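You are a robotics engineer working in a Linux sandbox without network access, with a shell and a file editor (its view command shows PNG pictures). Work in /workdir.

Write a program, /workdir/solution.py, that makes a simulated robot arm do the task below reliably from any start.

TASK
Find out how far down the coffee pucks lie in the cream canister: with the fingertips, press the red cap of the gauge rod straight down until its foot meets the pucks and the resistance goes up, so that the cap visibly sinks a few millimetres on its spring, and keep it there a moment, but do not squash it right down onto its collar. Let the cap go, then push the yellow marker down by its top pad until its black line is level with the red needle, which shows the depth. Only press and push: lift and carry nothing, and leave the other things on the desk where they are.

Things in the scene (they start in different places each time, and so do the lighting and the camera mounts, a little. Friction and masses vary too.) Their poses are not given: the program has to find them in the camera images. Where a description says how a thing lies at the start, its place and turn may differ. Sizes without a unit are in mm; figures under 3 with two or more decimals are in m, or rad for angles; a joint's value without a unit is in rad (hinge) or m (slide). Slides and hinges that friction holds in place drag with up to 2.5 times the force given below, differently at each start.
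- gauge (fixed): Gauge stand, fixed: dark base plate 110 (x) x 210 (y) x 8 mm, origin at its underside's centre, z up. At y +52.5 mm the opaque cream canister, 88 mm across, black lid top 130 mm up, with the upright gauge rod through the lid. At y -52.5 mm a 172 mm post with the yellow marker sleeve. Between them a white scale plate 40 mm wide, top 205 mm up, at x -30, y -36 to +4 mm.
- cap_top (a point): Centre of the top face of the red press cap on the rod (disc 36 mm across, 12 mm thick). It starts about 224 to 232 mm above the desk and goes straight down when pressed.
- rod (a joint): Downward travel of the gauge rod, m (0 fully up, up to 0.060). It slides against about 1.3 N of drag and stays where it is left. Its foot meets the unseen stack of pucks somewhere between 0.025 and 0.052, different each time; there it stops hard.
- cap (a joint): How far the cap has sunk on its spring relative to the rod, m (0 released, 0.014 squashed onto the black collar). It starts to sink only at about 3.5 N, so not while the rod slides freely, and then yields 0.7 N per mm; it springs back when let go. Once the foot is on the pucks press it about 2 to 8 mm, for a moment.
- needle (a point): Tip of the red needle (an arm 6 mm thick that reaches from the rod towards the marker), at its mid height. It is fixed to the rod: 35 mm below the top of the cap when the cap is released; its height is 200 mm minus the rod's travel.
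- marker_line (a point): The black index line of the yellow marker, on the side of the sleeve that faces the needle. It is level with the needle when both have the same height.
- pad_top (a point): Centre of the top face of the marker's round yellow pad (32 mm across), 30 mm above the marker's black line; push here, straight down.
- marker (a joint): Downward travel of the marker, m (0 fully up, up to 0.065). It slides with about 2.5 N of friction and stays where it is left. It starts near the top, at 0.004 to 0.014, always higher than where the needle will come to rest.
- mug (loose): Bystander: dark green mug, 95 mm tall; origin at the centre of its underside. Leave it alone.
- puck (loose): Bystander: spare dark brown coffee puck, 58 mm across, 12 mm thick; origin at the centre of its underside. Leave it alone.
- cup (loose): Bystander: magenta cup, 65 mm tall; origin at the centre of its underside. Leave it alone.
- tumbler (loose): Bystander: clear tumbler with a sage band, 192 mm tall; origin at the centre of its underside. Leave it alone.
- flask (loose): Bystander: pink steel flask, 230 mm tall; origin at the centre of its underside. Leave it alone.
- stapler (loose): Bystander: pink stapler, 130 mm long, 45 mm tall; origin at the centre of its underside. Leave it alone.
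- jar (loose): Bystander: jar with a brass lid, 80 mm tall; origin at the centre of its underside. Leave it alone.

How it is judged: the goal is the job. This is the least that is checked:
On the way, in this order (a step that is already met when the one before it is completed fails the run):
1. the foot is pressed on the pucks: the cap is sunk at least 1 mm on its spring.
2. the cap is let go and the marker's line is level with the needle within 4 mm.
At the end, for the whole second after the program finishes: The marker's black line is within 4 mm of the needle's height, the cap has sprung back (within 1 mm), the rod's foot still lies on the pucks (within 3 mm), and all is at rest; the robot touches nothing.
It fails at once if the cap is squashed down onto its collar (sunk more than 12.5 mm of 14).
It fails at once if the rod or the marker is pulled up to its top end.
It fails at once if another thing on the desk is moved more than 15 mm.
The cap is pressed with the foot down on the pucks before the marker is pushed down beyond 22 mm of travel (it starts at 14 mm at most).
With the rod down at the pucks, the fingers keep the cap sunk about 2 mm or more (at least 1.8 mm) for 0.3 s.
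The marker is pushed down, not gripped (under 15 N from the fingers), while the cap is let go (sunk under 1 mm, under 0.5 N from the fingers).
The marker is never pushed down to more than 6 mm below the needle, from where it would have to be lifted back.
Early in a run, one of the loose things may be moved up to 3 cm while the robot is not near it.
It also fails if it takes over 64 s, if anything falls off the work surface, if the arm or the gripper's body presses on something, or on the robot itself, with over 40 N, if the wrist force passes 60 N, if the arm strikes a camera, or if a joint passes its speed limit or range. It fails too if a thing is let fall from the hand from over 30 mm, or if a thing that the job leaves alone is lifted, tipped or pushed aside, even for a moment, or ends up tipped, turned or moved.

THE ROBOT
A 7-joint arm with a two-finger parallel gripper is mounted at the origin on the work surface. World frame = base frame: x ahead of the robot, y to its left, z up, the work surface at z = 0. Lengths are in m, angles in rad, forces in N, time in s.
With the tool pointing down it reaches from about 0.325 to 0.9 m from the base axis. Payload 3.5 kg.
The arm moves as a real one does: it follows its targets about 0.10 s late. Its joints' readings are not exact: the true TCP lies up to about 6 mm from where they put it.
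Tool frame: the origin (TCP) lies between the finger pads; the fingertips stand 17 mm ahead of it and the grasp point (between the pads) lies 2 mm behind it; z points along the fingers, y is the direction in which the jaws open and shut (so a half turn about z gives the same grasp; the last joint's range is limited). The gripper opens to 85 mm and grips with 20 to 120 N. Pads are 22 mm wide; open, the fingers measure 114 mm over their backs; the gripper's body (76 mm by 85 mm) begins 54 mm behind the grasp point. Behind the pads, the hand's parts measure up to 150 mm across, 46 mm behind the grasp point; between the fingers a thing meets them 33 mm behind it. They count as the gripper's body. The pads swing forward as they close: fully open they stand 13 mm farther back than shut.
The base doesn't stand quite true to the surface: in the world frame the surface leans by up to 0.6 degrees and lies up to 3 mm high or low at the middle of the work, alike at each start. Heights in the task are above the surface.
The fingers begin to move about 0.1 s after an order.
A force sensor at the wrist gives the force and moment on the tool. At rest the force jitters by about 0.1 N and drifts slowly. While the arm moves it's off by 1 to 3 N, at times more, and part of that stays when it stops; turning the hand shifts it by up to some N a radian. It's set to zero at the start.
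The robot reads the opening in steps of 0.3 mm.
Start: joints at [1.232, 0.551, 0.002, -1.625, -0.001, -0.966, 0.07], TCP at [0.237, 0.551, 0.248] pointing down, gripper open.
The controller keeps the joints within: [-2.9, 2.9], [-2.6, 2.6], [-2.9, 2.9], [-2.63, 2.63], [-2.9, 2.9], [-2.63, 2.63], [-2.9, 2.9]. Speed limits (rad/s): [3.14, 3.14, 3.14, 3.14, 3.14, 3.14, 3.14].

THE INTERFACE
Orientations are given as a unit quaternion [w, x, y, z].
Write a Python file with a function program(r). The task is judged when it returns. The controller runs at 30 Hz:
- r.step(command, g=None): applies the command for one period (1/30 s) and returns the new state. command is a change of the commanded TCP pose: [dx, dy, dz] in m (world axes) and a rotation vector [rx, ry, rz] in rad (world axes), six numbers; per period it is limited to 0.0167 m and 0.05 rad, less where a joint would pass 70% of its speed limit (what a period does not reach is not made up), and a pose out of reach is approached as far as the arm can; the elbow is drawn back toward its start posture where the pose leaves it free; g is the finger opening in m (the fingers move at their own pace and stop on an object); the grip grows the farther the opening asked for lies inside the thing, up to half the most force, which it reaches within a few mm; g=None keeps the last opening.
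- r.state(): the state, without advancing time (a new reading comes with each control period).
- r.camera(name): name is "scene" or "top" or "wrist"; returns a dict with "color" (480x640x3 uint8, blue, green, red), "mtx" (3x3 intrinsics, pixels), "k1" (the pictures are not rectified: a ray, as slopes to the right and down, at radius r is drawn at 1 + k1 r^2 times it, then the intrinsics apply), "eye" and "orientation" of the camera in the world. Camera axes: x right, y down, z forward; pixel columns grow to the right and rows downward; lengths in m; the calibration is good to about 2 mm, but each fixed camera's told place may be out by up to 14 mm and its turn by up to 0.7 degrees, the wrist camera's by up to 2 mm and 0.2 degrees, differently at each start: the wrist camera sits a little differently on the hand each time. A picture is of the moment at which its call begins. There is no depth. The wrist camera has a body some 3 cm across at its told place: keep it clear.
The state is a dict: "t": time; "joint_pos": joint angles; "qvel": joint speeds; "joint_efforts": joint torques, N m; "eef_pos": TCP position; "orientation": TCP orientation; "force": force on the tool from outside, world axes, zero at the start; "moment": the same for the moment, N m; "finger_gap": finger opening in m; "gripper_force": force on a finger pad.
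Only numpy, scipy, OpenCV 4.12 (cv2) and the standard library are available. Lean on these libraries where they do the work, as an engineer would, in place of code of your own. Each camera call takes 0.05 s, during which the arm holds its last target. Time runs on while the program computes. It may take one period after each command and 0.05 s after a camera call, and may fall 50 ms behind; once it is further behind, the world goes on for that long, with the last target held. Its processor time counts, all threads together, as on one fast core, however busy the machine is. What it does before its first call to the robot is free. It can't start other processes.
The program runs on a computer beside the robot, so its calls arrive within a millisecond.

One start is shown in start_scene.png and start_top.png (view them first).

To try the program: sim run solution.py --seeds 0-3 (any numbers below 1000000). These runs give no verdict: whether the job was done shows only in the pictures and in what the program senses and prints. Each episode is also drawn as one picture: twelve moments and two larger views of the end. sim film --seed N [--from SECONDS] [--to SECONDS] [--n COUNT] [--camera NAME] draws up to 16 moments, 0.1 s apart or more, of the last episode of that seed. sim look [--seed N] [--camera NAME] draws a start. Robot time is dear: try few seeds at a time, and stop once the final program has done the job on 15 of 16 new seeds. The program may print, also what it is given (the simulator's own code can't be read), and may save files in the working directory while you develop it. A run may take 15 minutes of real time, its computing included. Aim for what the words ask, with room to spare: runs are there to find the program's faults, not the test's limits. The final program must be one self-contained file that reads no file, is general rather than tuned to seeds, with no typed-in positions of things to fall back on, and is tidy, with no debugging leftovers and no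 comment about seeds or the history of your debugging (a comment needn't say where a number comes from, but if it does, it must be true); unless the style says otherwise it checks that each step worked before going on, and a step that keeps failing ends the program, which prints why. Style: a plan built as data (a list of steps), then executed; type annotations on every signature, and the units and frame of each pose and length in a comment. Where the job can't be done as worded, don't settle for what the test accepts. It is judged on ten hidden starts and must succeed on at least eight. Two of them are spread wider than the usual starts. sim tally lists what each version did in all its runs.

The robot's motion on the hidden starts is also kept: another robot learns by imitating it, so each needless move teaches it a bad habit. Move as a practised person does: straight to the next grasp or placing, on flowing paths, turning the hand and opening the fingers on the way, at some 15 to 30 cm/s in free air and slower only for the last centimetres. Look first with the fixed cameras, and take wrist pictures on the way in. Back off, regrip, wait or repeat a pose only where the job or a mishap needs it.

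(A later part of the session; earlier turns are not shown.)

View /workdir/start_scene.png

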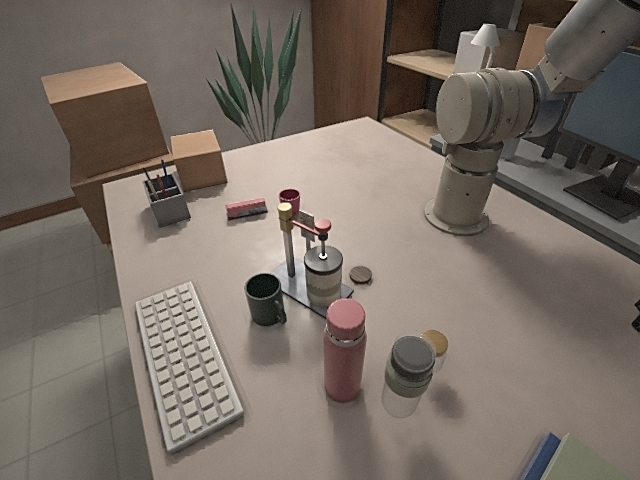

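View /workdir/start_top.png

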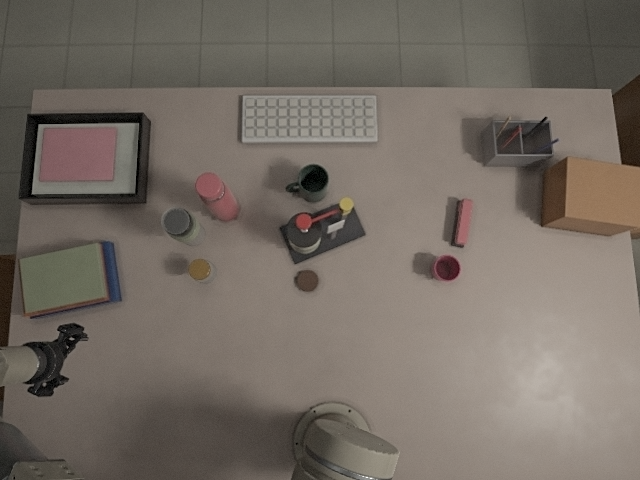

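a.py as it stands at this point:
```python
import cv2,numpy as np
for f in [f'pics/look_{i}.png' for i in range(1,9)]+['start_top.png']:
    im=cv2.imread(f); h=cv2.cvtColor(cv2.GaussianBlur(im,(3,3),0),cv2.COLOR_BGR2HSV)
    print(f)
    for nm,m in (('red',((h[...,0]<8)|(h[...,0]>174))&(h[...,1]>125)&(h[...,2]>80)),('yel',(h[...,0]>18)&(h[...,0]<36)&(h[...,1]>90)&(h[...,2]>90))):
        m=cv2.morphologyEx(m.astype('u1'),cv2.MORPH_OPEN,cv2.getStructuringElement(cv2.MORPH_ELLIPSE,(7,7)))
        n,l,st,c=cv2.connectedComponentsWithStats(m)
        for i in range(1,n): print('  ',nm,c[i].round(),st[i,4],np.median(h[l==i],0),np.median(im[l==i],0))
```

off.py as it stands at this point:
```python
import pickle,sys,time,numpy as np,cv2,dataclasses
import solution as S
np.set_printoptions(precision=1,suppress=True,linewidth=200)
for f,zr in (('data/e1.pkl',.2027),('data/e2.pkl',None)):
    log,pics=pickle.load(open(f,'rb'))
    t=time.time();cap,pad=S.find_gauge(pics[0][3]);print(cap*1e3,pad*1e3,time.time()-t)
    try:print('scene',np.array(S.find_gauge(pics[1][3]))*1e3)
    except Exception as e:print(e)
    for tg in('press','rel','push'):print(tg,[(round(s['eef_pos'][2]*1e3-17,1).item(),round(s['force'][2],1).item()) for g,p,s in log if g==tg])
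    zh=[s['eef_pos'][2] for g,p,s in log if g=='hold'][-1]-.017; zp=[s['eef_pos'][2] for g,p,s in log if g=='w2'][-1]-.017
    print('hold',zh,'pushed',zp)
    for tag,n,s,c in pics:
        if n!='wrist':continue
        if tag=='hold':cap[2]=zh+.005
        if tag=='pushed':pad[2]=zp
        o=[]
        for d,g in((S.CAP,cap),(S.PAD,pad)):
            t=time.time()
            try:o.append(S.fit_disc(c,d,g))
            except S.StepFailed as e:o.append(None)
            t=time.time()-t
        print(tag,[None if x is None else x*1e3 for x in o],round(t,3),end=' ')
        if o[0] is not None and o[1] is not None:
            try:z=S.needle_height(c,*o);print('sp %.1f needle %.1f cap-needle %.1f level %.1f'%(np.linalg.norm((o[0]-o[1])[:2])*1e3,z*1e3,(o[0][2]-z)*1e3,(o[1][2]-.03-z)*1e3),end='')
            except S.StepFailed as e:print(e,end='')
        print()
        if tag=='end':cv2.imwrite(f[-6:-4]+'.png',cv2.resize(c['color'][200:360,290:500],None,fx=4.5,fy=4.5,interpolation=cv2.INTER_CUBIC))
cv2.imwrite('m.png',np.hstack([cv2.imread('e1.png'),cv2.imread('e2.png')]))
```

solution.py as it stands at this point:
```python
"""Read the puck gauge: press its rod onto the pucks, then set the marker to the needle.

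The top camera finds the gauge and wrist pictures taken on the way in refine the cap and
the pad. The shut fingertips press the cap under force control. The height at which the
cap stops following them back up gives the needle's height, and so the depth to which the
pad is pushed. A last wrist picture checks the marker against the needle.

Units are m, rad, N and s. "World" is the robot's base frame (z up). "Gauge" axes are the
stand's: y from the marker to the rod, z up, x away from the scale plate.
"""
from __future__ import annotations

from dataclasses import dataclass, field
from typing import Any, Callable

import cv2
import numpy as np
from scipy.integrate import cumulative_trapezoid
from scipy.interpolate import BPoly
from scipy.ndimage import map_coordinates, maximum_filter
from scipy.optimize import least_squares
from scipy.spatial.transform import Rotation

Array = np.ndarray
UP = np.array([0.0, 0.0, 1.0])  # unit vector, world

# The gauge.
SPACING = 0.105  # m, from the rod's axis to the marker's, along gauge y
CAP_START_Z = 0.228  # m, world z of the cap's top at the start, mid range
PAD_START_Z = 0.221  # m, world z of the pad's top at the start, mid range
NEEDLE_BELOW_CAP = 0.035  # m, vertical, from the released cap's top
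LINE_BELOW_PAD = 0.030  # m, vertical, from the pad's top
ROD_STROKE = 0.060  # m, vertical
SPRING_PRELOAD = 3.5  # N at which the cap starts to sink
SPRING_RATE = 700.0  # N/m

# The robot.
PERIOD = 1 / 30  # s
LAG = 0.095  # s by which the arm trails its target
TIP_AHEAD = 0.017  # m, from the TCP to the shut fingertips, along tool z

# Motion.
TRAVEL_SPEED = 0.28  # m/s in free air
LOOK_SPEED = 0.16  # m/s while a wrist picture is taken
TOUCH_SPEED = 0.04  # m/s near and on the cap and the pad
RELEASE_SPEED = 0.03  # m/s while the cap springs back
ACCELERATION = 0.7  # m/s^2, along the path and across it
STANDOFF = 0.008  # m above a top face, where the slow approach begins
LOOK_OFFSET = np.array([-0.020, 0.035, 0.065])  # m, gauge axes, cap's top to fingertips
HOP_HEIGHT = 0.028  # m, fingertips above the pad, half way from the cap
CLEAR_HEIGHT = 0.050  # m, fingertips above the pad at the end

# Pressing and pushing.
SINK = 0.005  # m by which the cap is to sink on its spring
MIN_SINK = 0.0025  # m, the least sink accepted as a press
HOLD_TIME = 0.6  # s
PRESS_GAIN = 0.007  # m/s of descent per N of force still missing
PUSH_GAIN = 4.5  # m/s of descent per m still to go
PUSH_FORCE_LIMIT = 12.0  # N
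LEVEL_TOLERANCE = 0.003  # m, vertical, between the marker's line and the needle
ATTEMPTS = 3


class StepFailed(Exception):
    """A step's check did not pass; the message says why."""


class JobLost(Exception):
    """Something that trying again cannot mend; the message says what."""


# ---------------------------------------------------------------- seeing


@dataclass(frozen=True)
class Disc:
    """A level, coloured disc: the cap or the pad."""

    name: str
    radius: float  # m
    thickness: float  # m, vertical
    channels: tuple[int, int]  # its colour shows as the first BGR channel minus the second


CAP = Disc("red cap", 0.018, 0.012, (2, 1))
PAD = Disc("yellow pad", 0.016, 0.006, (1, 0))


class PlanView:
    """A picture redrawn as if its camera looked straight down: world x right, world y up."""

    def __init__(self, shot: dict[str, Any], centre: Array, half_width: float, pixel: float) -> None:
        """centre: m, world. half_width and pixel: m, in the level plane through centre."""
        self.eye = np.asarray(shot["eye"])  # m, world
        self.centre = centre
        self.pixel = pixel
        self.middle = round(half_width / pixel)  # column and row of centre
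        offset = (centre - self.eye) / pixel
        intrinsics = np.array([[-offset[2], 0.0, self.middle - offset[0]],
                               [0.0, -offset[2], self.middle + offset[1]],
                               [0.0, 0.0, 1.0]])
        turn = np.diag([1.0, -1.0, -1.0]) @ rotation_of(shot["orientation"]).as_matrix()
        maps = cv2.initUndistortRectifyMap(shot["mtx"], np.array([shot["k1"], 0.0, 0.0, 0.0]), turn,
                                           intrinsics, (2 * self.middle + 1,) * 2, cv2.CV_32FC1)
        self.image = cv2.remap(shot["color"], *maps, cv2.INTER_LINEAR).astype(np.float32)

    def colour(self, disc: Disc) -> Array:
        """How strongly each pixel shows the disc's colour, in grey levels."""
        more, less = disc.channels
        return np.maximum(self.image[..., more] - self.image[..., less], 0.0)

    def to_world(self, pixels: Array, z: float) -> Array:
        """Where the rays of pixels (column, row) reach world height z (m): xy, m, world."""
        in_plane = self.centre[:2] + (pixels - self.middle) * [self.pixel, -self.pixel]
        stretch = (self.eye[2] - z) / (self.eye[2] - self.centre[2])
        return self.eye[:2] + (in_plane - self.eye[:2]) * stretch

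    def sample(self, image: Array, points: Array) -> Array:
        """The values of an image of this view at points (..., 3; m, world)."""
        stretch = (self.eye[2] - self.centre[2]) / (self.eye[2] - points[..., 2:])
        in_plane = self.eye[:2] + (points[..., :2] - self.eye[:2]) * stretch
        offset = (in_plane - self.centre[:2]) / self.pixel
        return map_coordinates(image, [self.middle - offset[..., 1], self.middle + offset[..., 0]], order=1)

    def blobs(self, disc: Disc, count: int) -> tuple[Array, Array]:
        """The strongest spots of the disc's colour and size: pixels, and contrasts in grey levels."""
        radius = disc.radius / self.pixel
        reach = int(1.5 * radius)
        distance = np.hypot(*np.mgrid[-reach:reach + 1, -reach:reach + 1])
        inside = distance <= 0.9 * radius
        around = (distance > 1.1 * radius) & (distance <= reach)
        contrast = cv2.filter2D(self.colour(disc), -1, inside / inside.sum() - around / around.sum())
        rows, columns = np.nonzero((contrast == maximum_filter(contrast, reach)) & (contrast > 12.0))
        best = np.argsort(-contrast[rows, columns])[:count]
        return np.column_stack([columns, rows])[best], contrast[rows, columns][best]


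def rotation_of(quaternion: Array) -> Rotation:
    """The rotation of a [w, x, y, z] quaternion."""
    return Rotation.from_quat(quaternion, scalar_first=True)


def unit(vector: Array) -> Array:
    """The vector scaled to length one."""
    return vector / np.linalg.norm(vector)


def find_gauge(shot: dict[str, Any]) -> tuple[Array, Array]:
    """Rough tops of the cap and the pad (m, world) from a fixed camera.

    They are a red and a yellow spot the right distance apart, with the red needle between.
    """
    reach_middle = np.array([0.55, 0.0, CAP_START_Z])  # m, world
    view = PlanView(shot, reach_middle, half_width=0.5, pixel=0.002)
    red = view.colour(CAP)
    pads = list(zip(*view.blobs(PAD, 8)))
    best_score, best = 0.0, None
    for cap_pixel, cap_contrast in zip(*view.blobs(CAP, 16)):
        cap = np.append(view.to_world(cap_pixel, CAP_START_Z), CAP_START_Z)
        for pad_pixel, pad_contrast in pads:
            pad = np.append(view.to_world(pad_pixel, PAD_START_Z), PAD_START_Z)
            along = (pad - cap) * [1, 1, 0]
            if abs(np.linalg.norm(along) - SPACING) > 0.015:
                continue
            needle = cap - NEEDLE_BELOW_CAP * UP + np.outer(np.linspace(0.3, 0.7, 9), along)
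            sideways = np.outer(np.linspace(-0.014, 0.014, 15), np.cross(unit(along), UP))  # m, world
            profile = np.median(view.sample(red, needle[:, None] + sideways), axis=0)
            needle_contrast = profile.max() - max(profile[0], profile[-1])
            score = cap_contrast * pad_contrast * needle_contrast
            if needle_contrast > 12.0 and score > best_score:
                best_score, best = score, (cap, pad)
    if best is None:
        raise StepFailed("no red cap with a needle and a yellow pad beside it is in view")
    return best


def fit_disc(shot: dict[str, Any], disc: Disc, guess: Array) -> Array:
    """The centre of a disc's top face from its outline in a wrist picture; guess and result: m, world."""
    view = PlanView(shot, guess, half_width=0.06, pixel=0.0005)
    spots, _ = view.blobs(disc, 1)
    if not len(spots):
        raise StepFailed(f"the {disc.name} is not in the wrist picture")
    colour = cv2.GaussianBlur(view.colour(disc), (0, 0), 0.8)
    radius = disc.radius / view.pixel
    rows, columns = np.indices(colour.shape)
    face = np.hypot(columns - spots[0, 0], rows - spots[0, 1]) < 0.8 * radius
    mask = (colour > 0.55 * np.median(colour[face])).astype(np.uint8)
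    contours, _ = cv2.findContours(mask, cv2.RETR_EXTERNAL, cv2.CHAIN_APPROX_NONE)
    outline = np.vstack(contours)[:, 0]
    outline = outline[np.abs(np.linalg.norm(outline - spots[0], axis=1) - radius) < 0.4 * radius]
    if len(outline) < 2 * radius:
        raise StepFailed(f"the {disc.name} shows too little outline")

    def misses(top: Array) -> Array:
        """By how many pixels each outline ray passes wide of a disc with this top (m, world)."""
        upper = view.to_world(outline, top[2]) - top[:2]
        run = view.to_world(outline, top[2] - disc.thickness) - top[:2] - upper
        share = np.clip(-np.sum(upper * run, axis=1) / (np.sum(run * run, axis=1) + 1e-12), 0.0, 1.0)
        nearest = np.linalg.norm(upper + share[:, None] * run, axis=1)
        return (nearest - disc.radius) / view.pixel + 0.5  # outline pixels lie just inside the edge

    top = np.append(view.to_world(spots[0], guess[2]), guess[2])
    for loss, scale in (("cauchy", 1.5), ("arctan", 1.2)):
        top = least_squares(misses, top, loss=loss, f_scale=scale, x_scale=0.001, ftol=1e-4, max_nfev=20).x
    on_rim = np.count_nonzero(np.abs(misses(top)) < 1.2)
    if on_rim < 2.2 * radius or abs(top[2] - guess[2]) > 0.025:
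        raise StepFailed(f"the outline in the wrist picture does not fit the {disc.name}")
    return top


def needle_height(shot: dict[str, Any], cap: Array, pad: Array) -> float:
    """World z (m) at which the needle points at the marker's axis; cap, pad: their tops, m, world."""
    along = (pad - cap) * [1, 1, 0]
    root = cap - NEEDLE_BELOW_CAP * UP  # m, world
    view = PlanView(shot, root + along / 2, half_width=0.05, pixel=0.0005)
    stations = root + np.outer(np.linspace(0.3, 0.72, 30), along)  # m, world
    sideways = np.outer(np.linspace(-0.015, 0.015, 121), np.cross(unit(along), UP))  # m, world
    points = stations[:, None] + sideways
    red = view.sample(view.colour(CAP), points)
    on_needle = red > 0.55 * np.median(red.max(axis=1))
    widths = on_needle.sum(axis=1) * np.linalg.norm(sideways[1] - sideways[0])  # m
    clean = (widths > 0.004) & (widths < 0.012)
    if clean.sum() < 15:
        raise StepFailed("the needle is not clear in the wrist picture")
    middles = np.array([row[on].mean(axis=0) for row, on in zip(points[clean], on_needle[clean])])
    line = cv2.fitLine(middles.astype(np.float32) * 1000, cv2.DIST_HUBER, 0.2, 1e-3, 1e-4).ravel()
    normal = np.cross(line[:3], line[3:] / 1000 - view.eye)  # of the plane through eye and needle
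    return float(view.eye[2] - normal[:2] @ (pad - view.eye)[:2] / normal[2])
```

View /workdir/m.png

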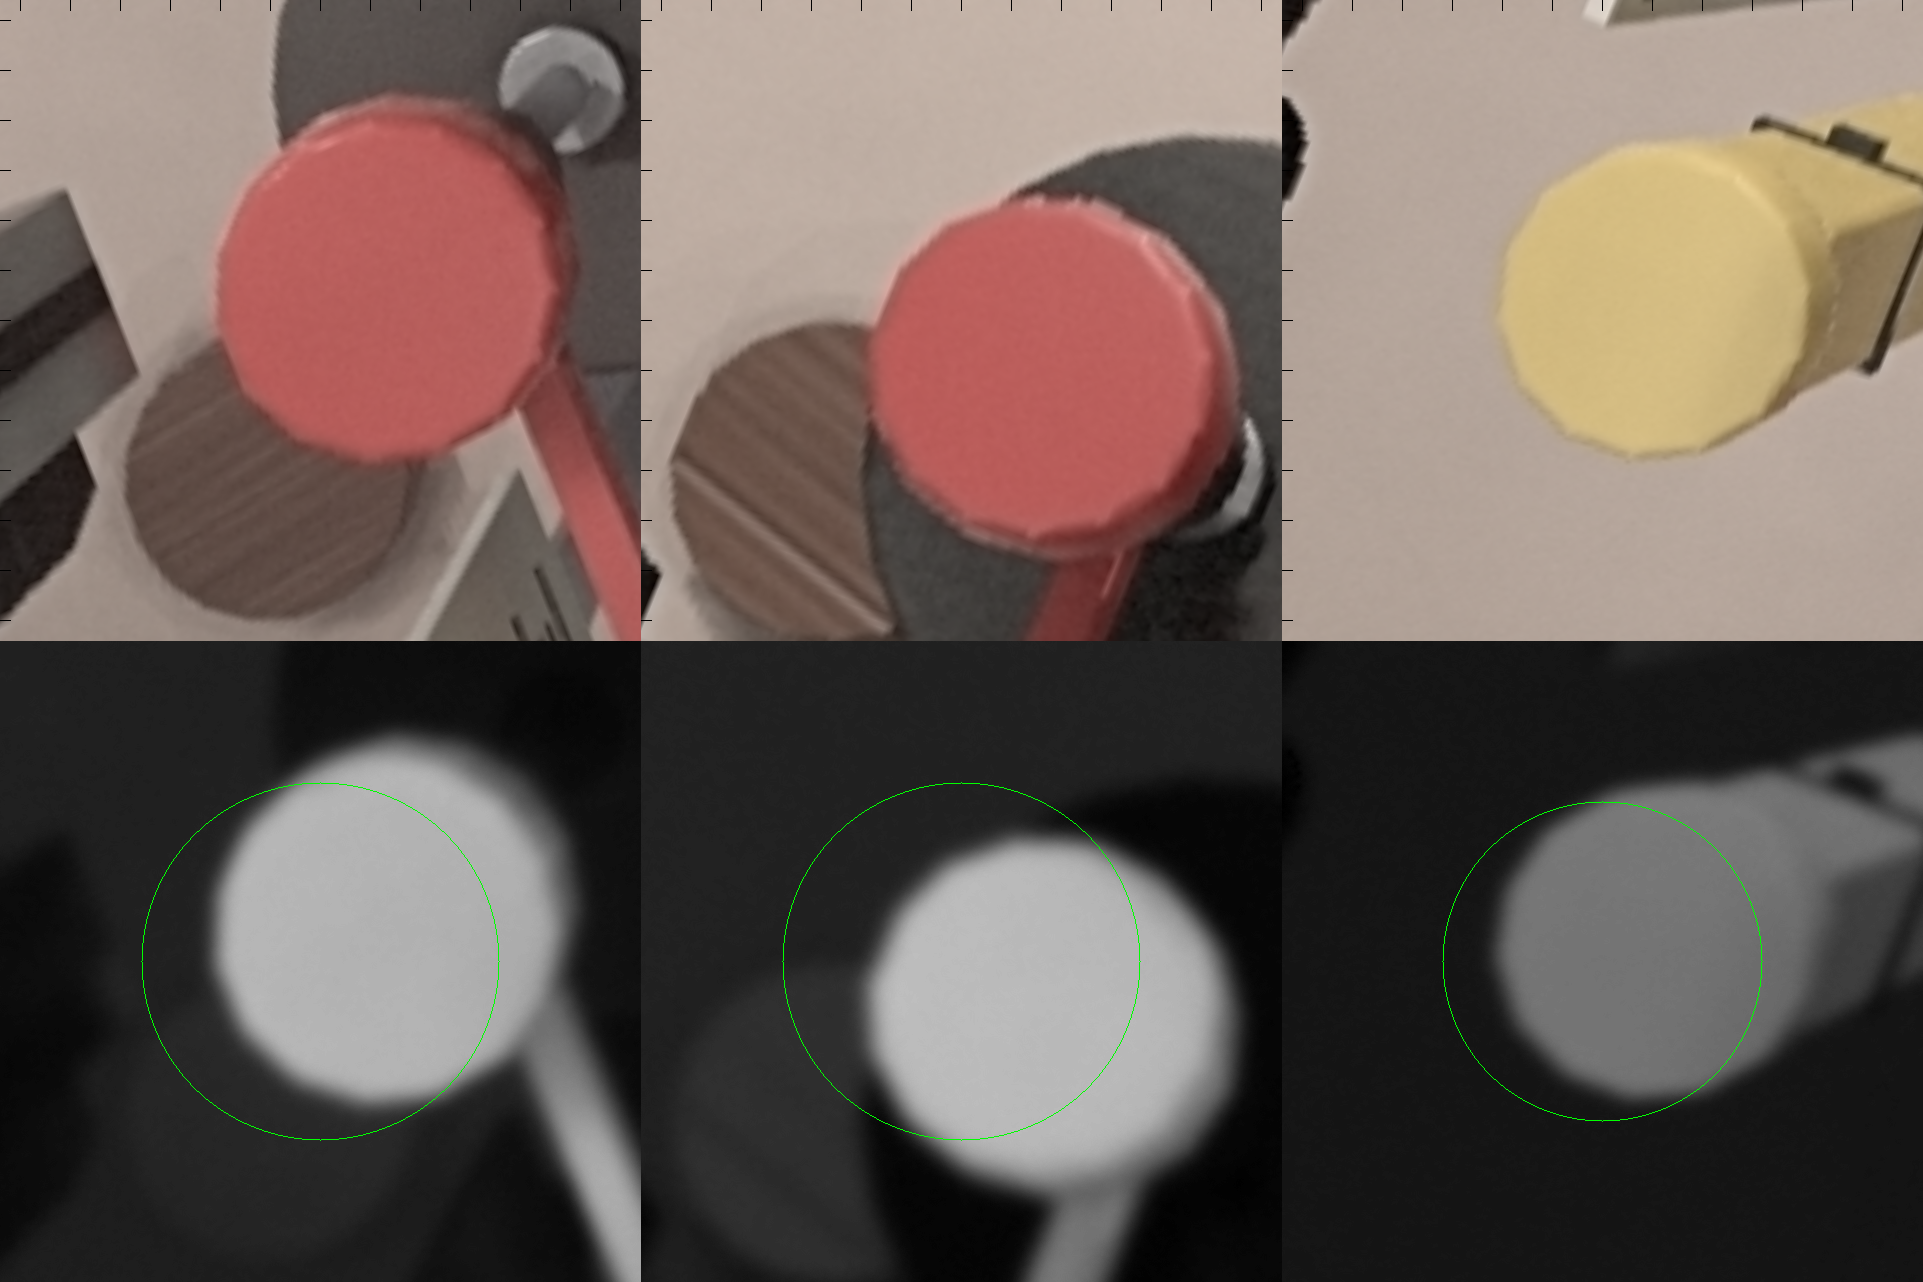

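```bash
cd /workdir; python3 - <<'E'
s=open('solution.py').read()
a=s.index('def fit_disc');b=s.index('def needle_height')
s=s[:a]+'''def sight_disc(shot: dict[str, Any], disc: Disc, guess: Array) -> Sighting:
    """Fit a disc's outline in a wrist picture, near the guess of its top (m, world)."""
    view = PlanView(shot, guess, half_width=0.065, pixel=0.0006)
    spots, _ = view.blobs(disc, 1)
    if not len(spots):
        raise StepFailed(f"the {disc.name} is not in the wrist picture")
    colour = cv2.GaussianBlur(view.colour(disc), (0, 0), 0.8)
    radius = disc.radius / view.pixel  # pixels
    rows, columns = np.indices(colour.shape)
    face = np.hypot(columns - spots[0, 0], rows - spots[0, 1]) < 0.7 * radius
    mask = (colour > 0.55 * np.median(colour[face])).astype(np.uint8)
    contours, _ = cv2.findContours(mask, cv2.RETR_EXTERNAL, cv2.CHAIN_APPROX_NONE)
    outline = np.vstack(contours)[:, 0]
    outline = outline[np.abs(np.linalg.norm(outline - spots[0], axis=1) - radius) < 0.4 * radius]
    if len(outline) < 2 * radius:
        raise StepFailed(f"the {disc.name} shows too little outline")
    upper = view.to_world(outline, guess[2])  # xy, m, world: each ray at the top face's height
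    run = view.to_world(outline, guess[2] - disc.wall) - upper  # and its way on down the wall

    def misses(circle: Array) -> Array:
        """By how many pixels each outline ray passes wide of the disc (x, y, radius; m, world)."""
        share = np.sum((circle[:2] - upper) * run, axis=1) / (np.sum(run * run, axis=1) + 1e-12)
        nearest = upper + np.clip(share, 0.0, 1.0)[:, None] * run
        return (np.linalg.norm(nearest - circle[:2], axis=1) - circle[2]) / view.pixel

    circle = np.append(view.to_world(spots[0], guess[2]), disc.radius)
    for loss in ("soft_l1", "arctan"):
        circle = least_squares(misses, circle, loss=loss, x_scale=0.001, ftol=1e-3, max_nfev=12).x
    if np.count_nonzero(np.abs(misses(circle)) < 1.2) < 2.4 * radius:
        raise StepFailed(f"the outline in the wrist picture does not fit the {disc.name}")
    ray = np.append(circle[:2], guess[2]) - view.eye
    return Sighting(view.eye, ray, view.eye[2] + ray[2] * OUTLINE_SHARE * disc.radius / circle[2])


'''+s[b:]
s=s.replace('''    thickness: float  # m, vertical
''','''    wall: float  # m, vertical: how much of its side shows its colour from above
''').replace('0.018, 0.012, (2','0.018, 0.008, (2').replace('''PAD = Disc("yellow pad", 0.016, 0.006, (1, 0))
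''','''PAD = Disc("yellow pad", 0.016, 0.006, (1, 0))
OUTLINE_SHARE = 0.95  # of a disc's radius: where the outline of its colour runs


@dataclass(frozen=True)
class Sighting:
    """The line of sight from a camera to the centre of a disc's top face."""

    eye: Array  # m, world
    ray: Array  # direction, world
    z_by_size: float  # m, world: a rough height of the top, from how large the disc looks

    def at(self, z: float) -> Array:
        """The point of the line at world height z (m): m, world."""
        return self.eye + self.ray * (z - self.eye[2]) / self.ray[2]
''').replace('PAD_START_Z = 0.221','PAD_START_Z = 0.226')
s+='''

# ---------------------------------------------------------------- moving


class Arm:
    """Moves the shut fingertips, with the tool pointing down, and keeps a trace of what they feel."""

    def __init__(self, robot: Any) -> None:
        self.robot = robot
        self.state = robot.state()
        tool_x = rotation_of(self.state["orientation"]).apply([1.0, 0.0, 0.0])
        self.yaw = float(np.arctan2(tool_x[1], tool_x[0]))  # rad, of tool x about world z, as ordered
        self.velocity = np.zeros(3)  # m/s, world, as last ordered
        self.heights: list[float] = []  # m, world z of the fingertips, one per period
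        self.forces: list[float] = []  # N, along world z, one per period
        self._times = [self.state["t"]]
        self._orders = [self.tip]  # m, world: the running sum of the ordered moves
        self._drift = np.zeros(3)  # m, world: where the fingertips end up, less that sum

    @property
    def tip(self) -> Array:
        """Where the fingertips are: m, world."""
        return self.state["eef_pos"] + rotation_of(self.state["orientation"]).apply([0.0, 0.0, TIP_AHEAD])

    @property
    def target(self) -> Array:
        """Where the fingertips will be once they have caught up with the orders: m, world."""
        return self._orders[-1] + self._drift

    def force(self, periods: int) -> float:
        """The upward force reading (N, world z), as the median of the last periods."""
        return float(np.median(self.forces[-periods:]))

    def step(self, move: Array, turn: float = 0.0) -> None:
        """Order one period's move (m, world) and turn (rad, about world z)."""
        turn = float(np.clip(turn, -MAX_TURN, MAX_TURN))
        self.state = self.robot.step(np.append(move, [0.0, 0.0, turn]), 0.0)
        self.yaw += turn
        self.velocity = move / PERIOD
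        self._times.append(self.state["t"])
        self._orders.append(self._orders[-1] + move)
        trailing = [np.interp(self.state["t"] - LAG, self._times[-8:], axis)
                    for axis in np.transpose(self._orders[-8:])]
        tip = self.tip
        self._drift += 0.05 * (tip - trailing - self._drift)
        self.heights.append(tip[2])
        self.forces.append(self.state["force"][2])

    def climb(self, speed: float) -> None:
        """One period straight up (or down, if negative), easing to the speed (m/s, world z)."""
        change = np.clip(speed - self.velocity[2], -ACCELERATION * PERIOD, ACCELERATION * PERIOD)
        self.step((self.velocity[2] + change) * PERIOD * UP)

    def rest(self, duration: float) -> None:
        """Keep the target for the duration (s)."""
        for _ in range(round(duration / PERIOD)):
            self.step(np.zeros(3))

    def glide(self, goal: Array, depart: Array, arrive: Array, end_speed: float,
              yaw: float | None = None) -> None:
        """Flow along a Bezier curve to the goal (m, world), turning to the yaw (rad) on the way.

        depart and arrive are the curve's handles (m, world); end_speed is in m/s. A hand that
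        is already moving departs along its present course.
        """
        speed = np.linalg.norm(self.velocity)
        if speed > 0.01:
            depart = unit(self.velocity) * np.linalg.norm(depart)
        start, start_yaw = self.target, self.yaw
        turn = 0.0 if yaw is None else yaw - start_yaw
        curve = BPoly(np.array([start, start + depart, goal - arrive, goal])[:, None], [0.0, 1.0])
        u = np.linspace(0.0, 1.0, 80)
        tangent = curve(u, 1)
        rate = np.linalg.norm(tangent, axis=1) + 1e-6
        way = cumulative_trapezoid(rate, u, initial=0.0)  # m along the curve
        curvature = np.linalg.norm(np.cross(tangent, curve(u, 2)), axis=1) / rate**3
        limits = np.clip(np.sqrt(ACCELERATION / (curvature + 1e-6)), RELEASE_SPEED, TRAVEL_SPEED)
        limits[[0, -1]] = speed, end_speed
        speeds = np.sqrt(np.min(limits**2 + 2 * ACCELERATION * np.abs(way[:, None] - way), axis=1))
        times = np.append(0.0, np.cumsum(2 * np.diff(way) / (speeds[1:] + speeds[:-1])))
        shares = np.linspace(0.0, 1.0, max(round(times[-1] / PERIOD), 1) + 1)
        ways = CubicHermiteSpline(times, way, speeds)(shares * times[-1])
        for move, share in zip(np.diff(curve(np.interp(ways, way, u)), axis=0), shares[1:]):
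            self.step(move, start_yaw + turn * share**2 * (3 - 2 * share) - self.yaw)

    def land(self, top: Array) -> float:
        """Swing down to just above a top face (m, world); returns the unloaded force reading (N)."""
        goal = top + STANDOFF * UP
        way = goal - self.target
        first = len(self.forces)
        self.glide(goal, 0.4 * way, -max(-0.5 * way[2], 0.012) * UP, TOUCH_SPEED)
        return self.force(len(self.forces) - first)

    def rise_to(self, z: float) -> None:
        """Go straight up to world height z (m), if still below it, and come to rest."""
        self.rest(PERIOD)
        rise = (z - self.target[2]) * UP  # m, world
        if rise[2] > 0.002:
            self.glide(self.target + rise, rise / 3, rise / 3, 0.0)
        self.rest(2 * LAG)


# ---------------------------------------------------------------- the job


@dataclass
class Job:
    """The robot and what it has learnt so far."""

    robot: Any
    arm: Arm
    cap: Array = field(init=False)  # m, world: centre of the released cap's top
    pad: Array = field(init=False)  # m, world: centre of the pad's top
    yaw: float = field(init=False)  # rad, of gauge x about world z
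    cap_sighting: Sighting = field(init=False)
    unloaded: float = field(init=False)  # N, the upward force reading with nothing touched
    level_z: float = field(init=False)  # m, world z of the pad's top when line and needle are level
    line_above_needle: float = field(init=False)  # m, vertical, as last seen
    setbacks: int = 0  # failures since the last step that worked


def locate_gauge(job: Job) -> None:
    """Find the cap and the pad roughly, with the top camera."""
    job.cap, job.pad = find_gauge(job.robot.camera("top"))
    gauge_y = job.cap - job.pad
    job.yaw = float(np.arctan2(-gauge_y[0], gauge_y[1]))


def sight_cap(job: Job) -> None:
    """Arc over the tall bystanders towards the cap and refine its place from a wrist picture."""
    offset = Rotation.from_euler("z", job.yaw).apply(LOOK_OFFSET) * (1 + 0.4 * job.setbacks)  # m, world
    look = np.append(job.cap[:2], CAP_START_Z) + offset
    way = look - job.arm.target
    distance = np.linalg.norm(way)
    job.arm.glide(look, 0.05 * way + min(0.085, 0.3 * distance) * UP,
                  0.2 * distance * unit(-offset * [1, 1, 0.25]), LOOK_SPEED, job.yaw)
    job.cap_sighting = sight_disc(job.robot.camera("wrist"), CAP, job.cap)
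    z = job.cap[2]
    if abs(job.cap_sighting.z_by_size - z) > SIZE_DEPTH_ERROR:
        z = float(np.clip(job.cap_sighting.z_by_size, CAP_UP_Z - ROD_STROKE, CAP_UP_Z))
    move_cap(job, z)


def move_cap(job: Job, z: float) -> None:
    """Put the cap's axis where its line of sight has world height z (m); the pad follows."""
    cap = job.cap_sighting.at(z)
    job.pad = job.pad + (cap - job.cap) * [1, 1, 0]
    job.cap = cap


def press_cap(job: Job) -> None:
    """Press the rod down until the spring under the cap yields, and keep it there a moment."""
    arm = job.arm
    job.unloaded = arm.land(job.cap)
    wanted = job.unloaded + SPRING_PRELOAD + SPRING_RATE * SINK  # N
    while arm.force(3) < wanted - PRESS_SLACK:
        if arm.tip[2] < CAP_UP_Z - ROD_STROKE - 0.010:
            raise StepFailed("no resistance within the rod's stroke")
        arm.climb(-np.clip(PRESS_GAIN * (wanted - arm.force(1)), 0.0, TOUCH_SPEED))
    arm.rest(HOLD_TIME)
    if arm.force(8) < job.unloaded + SPRING_PRELOAD:
        raise StepFailed("the resistance did not last")


def release_cap(job: Job) -> None:
    """Let the cap spring back, and find the height at which it parts from the fingertips."""
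    arm = job.arm
    first = len(arm.heights) - 4
    held_z = arm.tip[2]  # m, world
    while max(arm.forces[-4:]) > job.unloaded + SPRING_PRELOAD / 2 and arm.tip[2] < held_z + 0.018:
        arm.climb(RELEASE_SPEED)
    heights, forces = np.array(arm.heights[first:]), np.array(arm.forces[first:])
    tops = np.arange(held_z, heights[-1], 0.0001)  # m, world z: candidates for the released cap's top
    sunk = tops[:, None] - heights
    spring = (SPRING_PRELOAD + SPRING_RATE * np.maximum(sunk, 0.0)) * np.clip(0.5 + sunk / 0.0008, 0.0, 1.0)
    misfit = np.std(forces - spring, axis=1)  # N
    top_z = float(tops[np.argmin(misfit)])
    if misfit.min() > 1.2 or top_z - held_z < MIN_SINK:
        raise StepFailed("the cap was not felt to spring back far enough")
    print(f"The cap was held {1000 * (top_z - held_z):.1f} mm down on its spring; "
          f"the pucks stop the rod at about {1000 * (CAP_UP_Z - top_z):.0f} mm of travel.")
    job.cap[2] = top_z
    job.level_z = top_z - NEEDLE_BELOW_CAP + LINE_BELOW_PAD


def sight_pad(job: Job) -> None:
    """Hop towards the pad and refine its place from a wrist picture at the top of the hop."""
    along = (job.pad - job.cap) * [1, 1, 0]
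    look = np.append(job.pad[:2], PAD_START_Z) - along / 2 + HOP_HEIGHT * (1 + job.setbacks) * UP
    rise = max(look[2] - job.arm.target[2], 0.005)  # m
    job.arm.glide(look, 0.6 * rise * UP, 0.3 * along, LOOK_SPEED)
    sighting = sight_disc(job.robot.camera("wrist"), PAD, job.pad)

    def misfit(z: Array) -> list[float]:
        """How badly a pad at world height z (m) suits its spacing from the rod, and its size."""
        spacing = np.linalg.norm((sighting.at(z[0]) - job.cap)[:2])
        return [(spacing - SPACING) / 0.004, (z[0] - sighting.z_by_size) / SIZE_DEPTH_ERROR]

    fit = least_squares(misfit, [job.pad[2]], x_scale=0.001, ftol=1e-3)
    if np.abs(fit.fun).max() > 1.5:
        raise StepFailed("the yellow disc in view is not where the pad should be")
    job.pad = sighting.at(fit.x[0])


def push_marker(job: Job) -> None:
    """Push the pad straight down to the height that puts the line level with the needle."""
    arm = job.arm
    unloaded = arm.land(job.pad)
    while (remaining := arm.tip[2] - job.level_z) > 0.0005:
        if arm.force(3) > unloaded + PUSH_FORCE_LIMIT:
            raise StepFailed("the marker is blocked")
        arm.climb(-min(PUSH_GAIN * remaining, TOUCH_SPEED))
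    job.pad[2] = job.level_z


def sight_level(job: Job) -> None:
    """Lift the hand clear and measure the marker's line against the needle in a wrist picture."""
    job.arm.rise_to(job.level_z + CLEAR_HEIGHT * (1 + 0.4 * job.setbacks))
    shot = job.robot.camera("wrist")
    sighting = sight_disc(shot, PAD, job.pad)
    z = sighting.z_by_size if sighting.z_by_size > job.pad[2] + SIZE_DEPTH_ERROR else job.pad[2]
    job.pad = sighting.at(z)
    job.line_above_needle = z - LINE_BELOW_PAD - needle_height(shot, job.cap, job.pad)


def check_level(job: Job) -> None:
    """Accept the marker's setting, or work out how far down another push must go."""
    gap = job.line_above_needle  # m
    if gap < -LEVEL_TOLERANCE:
        raise JobLost(f"the line looks {-1000 * gap:.1f} mm below the needle, and the marker may not be lifted")
    if gap > LEVEL_TOLERANCE:
        job.level_z = job.pad[2] - gap + LEVEL_TOLERANCE / 2
        raise StepFailed(f"the line is still {1000 * gap:.1f} mm above the needle")
    print(f"The marker's line is level with the needle ({1000 * gap:+.1f} mm).")


@dataclass(frozen=True)
class Step:
    """One step of the plan. Its action raises StepFailed if its check does not pass."""

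    name: str
    action: Callable[[Job], None]
    go_back: int = 0  # how many steps earlier the plan resumes after a failure


PLAN = [
    Step("locate the gauge", locate_gauge),
    Step("sight the cap", sight_cap),
    Step("press the cap", press_cap, go_back=1),
    Step("let the cap go", release_cap, go_back=2),
    Step("sight the pad", sight_pad),
    Step("push the marker", push_marker, go_back=1),
    Step("sight the level", sight_level),
    Step("check the level", check_level, go_back=2),
]


def program(r: Any) -> None:
    """Carry out the plan; a step that keeps failing ends it, with the hand clear of the gauge."""
    cv2.setNumThreads(1)
    job = Job(r, Arm(r))
    failures = [0] * len(PLAN)
    index = 0
    while index < len(PLAN):
        step = PLAN[index]
        try:
            step.action(job)
        except (StepFailed, JobLost) as trouble:
            failures[index] += 1
            job.setbacks += 1
            job.arm.rise_to(CAP_UP_Z + STANDOFF)
            if isinstance(trouble, JobLost) or failures[index] == ATTEMPTS:
                print(f"Giving up at '{step.name}': {trouble}.")
                return
            print(f"Trying again after '{step.name}': {trouble}.")
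            index -= step.go_back
        else:
            job.setbacks = 0
            index += 1
'''
s=s.replace("import BPoly","import BPoly, CubicHermiteSpline")
s=s.replace("CAP_START_Z = 0.228","CAP_UP_Z = 0.235  # m, world z of the cap's top with the rod fully up\nCAP_START_Z = 0.228")
s=s.replace("TIP_AHEAD =","MAX_TURN = 0.048  # rad per period\nTIP_AHEAD =")
s=s.replace("STANDOFF = 0.008","STANDOFF = 0.010").replace("[-0.020, 0.035, 0.065]","[-0.025, 0.040, 0.070]").replace("CLEAR_HEIGHT = 0.050","CLEAR_HEIGHT = 0.060")
s=s.replace("PUSH_GAIN =","PRESS_SLACK = 0.8  # N still missing when the descent ends: the trailing arm makes most of it up\nPUSH_GAIN =")
s=s.replace("where the outline of its colour runs\n","where the outline of its colour runs\nSIZE_DEPTH_ERROR = 0.015  # m, how far off a height judged from a disc's size may be\n")
open('solution.py','w').write(s)
E
cat > off.py <<'E'
import pickle,sys,time,numpy as np,cv2,dataclasses
import solution as S
cv2.setNumThreads(1)
np.set_printoptions(precision=1,suppress=True,linewidth=200)
for f,z0,z1,p0,p1 in (('data/e1.pkl',.2246,.203,.2215,.2025),('data/e2.pkl',.2272,.1866,.228,.1816)):
    log,pics=pickle.load(open(f,'rb'))
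    t=time.time();cap,pad=S.find_gauge(pics[0][3]);print(cap*1e3,pad*1e3,time.time()-t)
    cap[2]=z0;pad[2]=p0
    for tag,n,s,c in pics:
        if n!='wrist':continue
        if tag=='hold':cap[2]=z1
        if tag=='pushed':pad[2]=p1
        o=[];print(tag,end=' ')
        for d,g in((S.CAP,cap),(S.PAD,pad)):
            t=time.time()
            try:x=S.sight_disc(c,d,g);o.append(x.at(g[2]));print(o[-1]*1e3,'dz %.1f'%((x.z_by_size-g[2])*1e3),'%.0fms'%((time.time()-t)*1e3),end=' ')
            except S.StepFailed as e:o.append(None);print(None,end=' ')
        if o[0] is not None and o[1] is not None:
            try:z=S.needle_height(c,*o);print('sp %.1f cap-needle %.1f level %.1f'%(np.linalg.norm((o[0]-o[1])[:2])*1e3,(o[0][2]-z)*1e3,(o[1][2]-.03-z)*1e3),end='')
            except S.StepFailed as e:print(e,end='')
        print()
E
python3 off.py
```

```text
[584.  90. 228.] [624.7  -6.1 226. ] 0.15715670585632324
a [593.1  68.5 224.6] dz -6.3 61ms None 
b [593.   68.7 224.6] dz -6.8 34ms None 
c [593.   68.8 224.6] dz -6.5 30ms None 
d [592.9  68.9 224.6] dz -4.8 33ms None 
hold [596.1  71.8 203. ] dz -5.0 34ms None 
rel [593.6  69.1 203. ] dz 2.5 35ms None 
e [592.9  68.8 203. ] dz -6.4 33ms None 
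f [592.8  68.9 203. ] dz -6.8 36ms [634.  -28.5 221.5] dz -1.2 33ms sp 105.7 cap-needle 33.0 level 21.5
g [592.6  69.  203. ] dz -6.7 32ms [633.8 -27.7 221.5] dz 0.3 35ms sp 105.1 cap-needle 32.4 level 20.9
pushed [593.4  69.2 203. ] dz -1.5 34ms [633.2 -28.5 202.5] dz 3.1 38ms sp 105.4 cap-needle 35.2 level 4.7
end [592.9  69.1 203. ] dz -4.6 33ms [633.3 -28.1 202.5] dz 0.6 31ms sp 105.2 cap-needle 33.5 level 3.0
[492. -92. 228.] [ 454.3 -190.5  226. ] 0.1021127700805664
a [475.3 -97.7 227.2] dz -3.8 33ms None 
b [475.2 -97.4 227.2] dz -5.4 33ms [ 436.6 -195.5  228. ] dz -3.5 31ms sp 105.5 cap-needle 31.8 level 2.6
c [475.1 -97.2 227.2] dz -4.8 30ms [ 436.6 -195.3  228. ] dz -1.6 26ms sp 105.4 cap-needle 31.7 level 2.5
d [475.8 -97.1 227.2] dz 6.9 30ms None 
hold None None 
rel None None 
e [474.8 -97.3 186.6] dz -6.4 41ms None 
f [474.6 -97.6 186.6] dz -7.4 34ms [ 436.8 -195.2  228. ] dz -1.0 31ms sp 104.6 cap-needle 29.7 level 41.1
g [474.4 -97.6 186.6] dz -8.0 34ms None 
pushed [475.4 -97.3 186.6] dz -4.0 24ms None 
end [474.9 -97.2 186.6] dz -5.4 28ms None
```

```bash
cd /workdir; python3 - <<'E'
s=open('solution.py').read()
a=s.index('def needle_height');b=s.index('# ---------------------------------------------------------------- moving')
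s=s[:a]+'''def line_above_needle(shot: dict[str, Any], cap: Array, pad: Array) -> float:
    """How far (m, vertical) the marker's line is above the needle, from a wrist picture.

    cap and pad are their tops (m, world). The camera looks down from the gauge's +x side, so a
    line that is too high shows too close to the needle's far top edge, extended to the marker.
    """
    gauge_y = unit((cap - pad) * [1, 1, 0])
    gauge_x = np.cross(gauge_y, UP)
    origin = pad - LINE_BELOW_PAD * UP  # m, world; xs and ys are m from here, in gauge axes
    view = PlanView(shot, origin + 0.025 * gauge_y, half_width=0.055, pixel=0.0004)
    pitch = 0.0002  # m
    xs = np.arange(-0.015, 0.028, pitch)

    def strips(image: Array, ys: Array, shifts: Array) -> Array:
        """One profile of the image along xs for each y (m), shifted along x (m)."""
        return view.sample(image, origin + ys[:, None, None] * gauge_y + (xs + shifts[:, None])[..., None] * gauge_x)

    ys = np.linspace(0.026, 0.066, 30)
    red = strips(view.colour(CAP), ys, np.zeros_like(ys))
    edges = xs[np.argmax(red > 0.6 * red.max(axis=1, keepdims=True), axis=1)]
    slope, edge_x = siegelslopes(edges, ys)
    if np.median(red.max(axis=1)) < 30.0 or np.median(np.abs(edges - edge_x - slope * ys)) > 0.0005:
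        raise StepFailed("the needle is not clear in the wrist picture")

    ys = np.linspace(-0.006, 0.006, 15)
    brightness = np.median(strips(view.image[..., 1], ys, slope * ys), axis=0)
    yellow = np.median(strips(view.colour(PAD), ys, slope * ys), axis=0)
    darkness = black_tophat(brightness, 15) * (grey_closing(yellow, 21) > 20.0) * (xs > edge_x + 0.005)
    peak = int(np.argmax(darkness))
    if darkness[peak] < 0.25 * (brightness[peak] + darkness[peak]):
        raise StepFailed("the marker's line is not clear in the wrist picture")
    line_x = np.average(xs, weights=darkness * (np.abs(xs - xs[peak]) < 0.001))

    eye_x, eye_z = (view.eye - origin) @ gauge_x, (view.eye - origin)[2]  # m
    axis_x = edge_x + (eye_x - edge_x) * NEEDLE_HALF / eye_z + NEEDLE_HALF  # m, of the needle's middle
    return float(eye_z * (axis_x + LINE_OUT - line_x) / (eye_x - line_x))


'''+s[b:]
s=s.replace("import map_coordinates, maximum_filter","import black_tophat, grey_closing, map_coordinates, maximum_filter")
s=s.replace("import Rotation\n","import Rotation\nfrom scipy.stats import siegelslopes\n")
s=s.replace("ROD_STROKE =","NEEDLE_HALF = 0.003  # m, half the needle's thickness\nLINE_OUT = 0.0115  # m, along gauge x, from the marker's axis to the line on its sleeve\nROD_STROKE =",1)
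s=s.replace("OUTLINE_SHARE = 0.95","OUTLINE_SHARE = 0.935")
open('solution.py','w').write(s)
E
cat > off.py <<'E'
import pickle,sys,time,numpy as np,cv2,dataclasses
import solution as S
cv2.setNumThreads(1)
for f,cap,pad in (('data/e1.pkl',[.5929,.0688,.203],[.6338,-.028,.198]),('data/e2.pkl',[.475,-.0973,.1866],[.4367,-.1953,.1816])):
    log,pics=pickle.load(open(f,'rb'))
    for tag,n,s,c in pics:
        if n!='wrist' or tag not in('pushed','end','g'):continue
        for d in ([0,0,0],[.002,0,0],[0,.002,0],[0,0,.002]):
            t=time.time()
            try:print(f,tag,'%.1f'%(S.line_above_needle(c,np.array(cap),np.array(pad)+d)*1e3),round(time.time()-t,3))
            except S.StepFailed as e:print(f,tag,e)
E
python3 off.py
```

```text
data/e1.pkl g 25.0 0.02
data/e1.pkl g 25.1 0.012
data/e1.pkl g 26.1 0.011
data/e1.pkl g 24.9 0.012
data/e1.pkl pushed 7.1 0.012
data/e1.pkl pushed 8.0 0.012
data/e1.pkl pushed 8.0 0.012
data/e1.pkl pushed 7.5 0.01
data/e1.pkl end 7.4 0.013
data/e1.pkl end 9.7 0.013
data/e1.pkl end 8.5 0.012
data/e1.pkl end 7.7 0.014
data/e2.pkl g the marker's line is not clear in the wrist picture
data/e2.pkl g the marker's line is not clear in the wrist picture
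data/e2.pkl g the marker's line is not clear in the wrist picture
data/e2.pkl g the marker's line is not clear in the wrist picture
data/e2.pkl pushed 0.6 0.007
data/e2.pkl pushed 1.6 0.007
data/e2.pkl pushed 1.6 0.008
data/e2.pkl pushed 1.0 0.008
data/e2.pkl end 0.7 0.008
data/e2.pkl end 2.7 0.009
data/e2.pkl end 0.4 0.01
data/e2.pkl end 1.2 0.011
```

```bash
cd /workdir; python3 - <<'E'
s=open('solution.py').read()
s=s.replace('''    edges = xs[np.argmax(red > 0.6 * red.max(axis=1, keepdims=True), axis=1)]
''','''    rising = np.maximum(np.gradient(red, axis=1), 0.0) + 1e-9
    rough = xs[np.argmax(red > 0.6 * red.max(axis=1, keepdims=True), axis=1)]
    weights = rising * (np.abs(xs - rough[:, None]) < 0.0015)
    edges = weights @ xs / weights.sum(axis=1)
''')
a=s.index('def sight_level');b=s.index('@dataclass(frozen=True)\nclass Step')
s=s[:a]+'''def check_level(job: Job) -> None:
    """With the fingertips still on the pad, see that line and needle are level; nudge it if high."""
    for _ in range(ATTEMPTS):
        gap = line_above_needle(job.robot.camera("wrist"), job.cap, job.pad)  # m
        if gap < -LEVEL_TOLERANCE:
            raise JobLost(f"the line is {-1000 * gap:.1f} mm below the needle and may not be lifted")
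        if gap <= LEVEL_TOLERANCE:
            print(f"The marker's line is level with the needle ({1000 * gap:+.1f} mm).")
            return
        if gap > MAX_NUDGE:
            break
        push_to(job, job.pad[2] - gap + LEVEL_TOLERANCE / 3)
    job.pad[2] += gap
    raise StepFailed(f"the line is still {1000 * gap:.1f} mm above the needle")


def withdraw(job: Job) -> None:
    """Lift the fingertips clear of the gauge."""
    job.arm.rise_to(job.pad[2] + CLEAR_HEIGHT)


'''+s[b:]
a=s.index('def push_marker');b=s.index('def check_level')
s=s[:a]+'''def push_to(job: Job, z: float) -> None:
    """Push the pad's top straight down to world height z (m), easing to a stop."""
    arm = job.arm
    while (remaining := arm.tip[2] - z) > 0.0005:
        if arm.force(3) > job.unloaded + PUSH_FORCE_LIMIT:
            raise StepFailed("the marker is blocked")
        arm.climb(-min(PUSH_GAIN * remaining, TOUCH_SPEED))
    job.pad[2] = z


def push_marker(job: Job) -> None:
    """Push the pad to the height that puts the line level with the needle."""
    job.unloaded = job.arm.land(job.pad)
    push_to(job, job.cap[2] - NEEDLE_BELOW_CAP + LINE_BELOW_PAD)


'''+s[b:]
s=s.replace('''    Step("sight the level", sight_level),
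    Step("check the level", check_level, go_back=2),
''','''    Step("check the level", check_level, go_back=2),
    Step("withdraw", withdraw),
''')
s=s.replace("    job.level_z = top_z - NEEDLE_BELOW_CAP + LINE_BELOW_PAD\n","")
import re
s=re.sub(r"    level_z: .*\n    line_above_needle: .*\n","",s)
s=s.replace("CLEAR_HEIGHT = 0.060","CLEAR_HEIGHT = 0.045").replace("ATTEMPTS = 3","MAX_NUDGE = 0.006  # m, the largest gap closed without looking for the pad again\nATTEMPTS = 3")
open('solution.py','w').write(s)
E
python3 off.py
cat > mk.py <<'E'
# builds a logging copy of the solution
import sys
s=open('solution.py').read()
s+='''
_prog=program
def program(r):
    import pickle,os,time
    log=[];pics=[];sights=[]
    class P:
        def state(self):return r.state()
        def step(self,c,g=None):
            s=r.step(c,g);log.append((cur[0],np.array(c),s));return s
        def camera(self,n):
            s=r.state();c=r.camera(n);pics.append((cur[0],n,s,c));return c
    cur=['']
    def wrap(st):
        def f(job):
            cur[0]=st.name;st.action(job)
            print('  #%-17s t=%.2f'%(st.name,job.arm.state['t']),'cap',(job.cap*1e3).round(1),'pad',(job.pad*1e3).round(1),'F0 %.1f'%getattr(job,'unloaded',0),'size z %.0f'%(job.cap_sighting.z_by_size*1e3) if st.name=='sight the cap' else '')
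        return Step(st.name,f,st.go_back)
    PLAN[:]=[wrap(x) for x in PLAN]
    try:_prog(P())
    finally:
        pics.append(('end','wrist',r.state(),r.camera('wrist')))
        k=len(os.listdir('data'));print('  #saved',k);pickle.dump((log,pics),open(f'data/r{k}.pkl','wb'))
'''
open('dev.py','w').write(s)
E
python3 mk.py; sim run dev.py --seeds 1,5 || sim run dev.py --seeds 5
```

```text
data/e1.pkl g 24.8 0.023
data/e1.pkl g 24.5 0.012
data/e1.pkl g 24.8 0.011
data/e1.pkl g 25.0 0.012
data/e1.pkl pushed 7.4 0.012
data/e1.pkl pushed 7.3 0.01
data/e1.pkl pushed 7.5 0.011
data/e1.pkl pushed 7.8 0.011
data/e1.pkl end 7.5 0.011
data/e1.pkl end 7.5 0.012
data/e1.pkl end 7.3 0.012
data/e1.pkl end 7.6 0.01
data/e2.pkl g the marker's line is not clear in the wrist picture
data/e2.pkl g the marker's line is not clear in the wrist picture
data/e2.pkl g the marker's line is not clear in the wrist picture
data/e2.pkl g the marker's line is not clear in the wrist picture
data/e2.pkl pushed 0.6 0.012
data/e2.pkl pushed 0.7 0.012
data/e2.pkl pushed 0.8 0.013
data/e2.pkl pushed 0.9 0.012
data/e2.pkl end 0.7 0.01
data/e2.pkl end 0.9 0.011
data/e2.pkl end 0.6 0.01
data/e2.pkl end 1.1 0.01
seed 1: ran (9.28 s)
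  peaks (forces smoothed over 0.04 s; joint_speed as a share of its limit): {'wrist_N': 8.63, 'joint_speed': 0.18}
  printed:
      #locate the gauge  t=0.00 cap [584.  90. 228.] pad [624.7  -6.1 226. ] F0 0.0 
      #sight the cap     t=2.28 cap [593.3  70.6 228. ] pad [634.  -25.5 226. ] F0 0.0 size z 225
      #press the cap     t=4.63 cap [593.3  70.6 228. ] pad [634.  -25.5 226. ] F0 0.5 
    The cap was held 7.3 mm down on its spring; the pucks stop the rod at about 32 mm of travel.
      #let the cap go    t=5.13 cap [593.3  70.6 203. ] pad [634.  -25.5 226. ] F0 0.5 
      #sight the pad     t=5.63 cap [593.3  70.6 203. ] pad [634.8 -26.  225.1] F0 0.5 
      #push the marker   t=7.15 cap [593.3  70.6 203. ] pad [634.8 -26.  198. ] F0 -0.1 
    The marker's line is level with the needle (+1.2 mm).
      #check the level   t=7.15 cap [593.3  70.6 203. ] pad [634.8 -26.  198. ] F0 -0.1 
      #withdraw          t=7.93 cap [593.3  70.6 203. ] pad [634.8 -26.  198. ] F0 -0.1 
      #saved 3
seed 5: ran (9.42 s)
  peaks (forces smoothed over 0.04 s; joint_speed as a share of its limit): {'wrist_N': 8.58, 'joint_speed': 0.2}
  printed:
      #locate the gauge  t=0.00 cap [482. 228. 228.] pad [462.3 126.1 226. ] F0 0.0 
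      #sight the cap     t=1.68 cap [483.7 225.4 228. ] pad [464.  123.5 226. ] F0 0.0 size z 225
      #press the cap     t=4.40 cap [483.7 225.4 228. ] pad [464.  123.5 226. ] F0 0.5 
    The cap was held 7.0 mm down on its spring; the pucks stop the rod at about 43 mm of travel.
      #let the cap go    t=4.87 cap [483.7 225.4 192.1] pad [464.  123.5 226. ] F0 0.5 
      #sight the pad     t=5.43 cap [483.7 225.4 192.1] pad [462.6 122.2 227.3] F0 0.5 
      #push the marker   t=7.28 cap [483.7 225.4 192.1] pad [462.6 122.2 187.1] F0 0.3 
    The marker's line is level with the needle (+1.0 mm).
      #check the level   t=7.28 cap [483.7 225.4 192.1] pad [462.6 122.2 187.1] F0 0.3 
      #withdraw          t=8.07 cap [483.7 225.4 192.1] pad [462.6 122.2 187.1] F0 0.3 
      #saved 4
seed 1 drawn, picture: /workdir/pics/film_5_1.png
seed 5 drawn, picture: /workdir/pics/film_5_5.png
2 run
```

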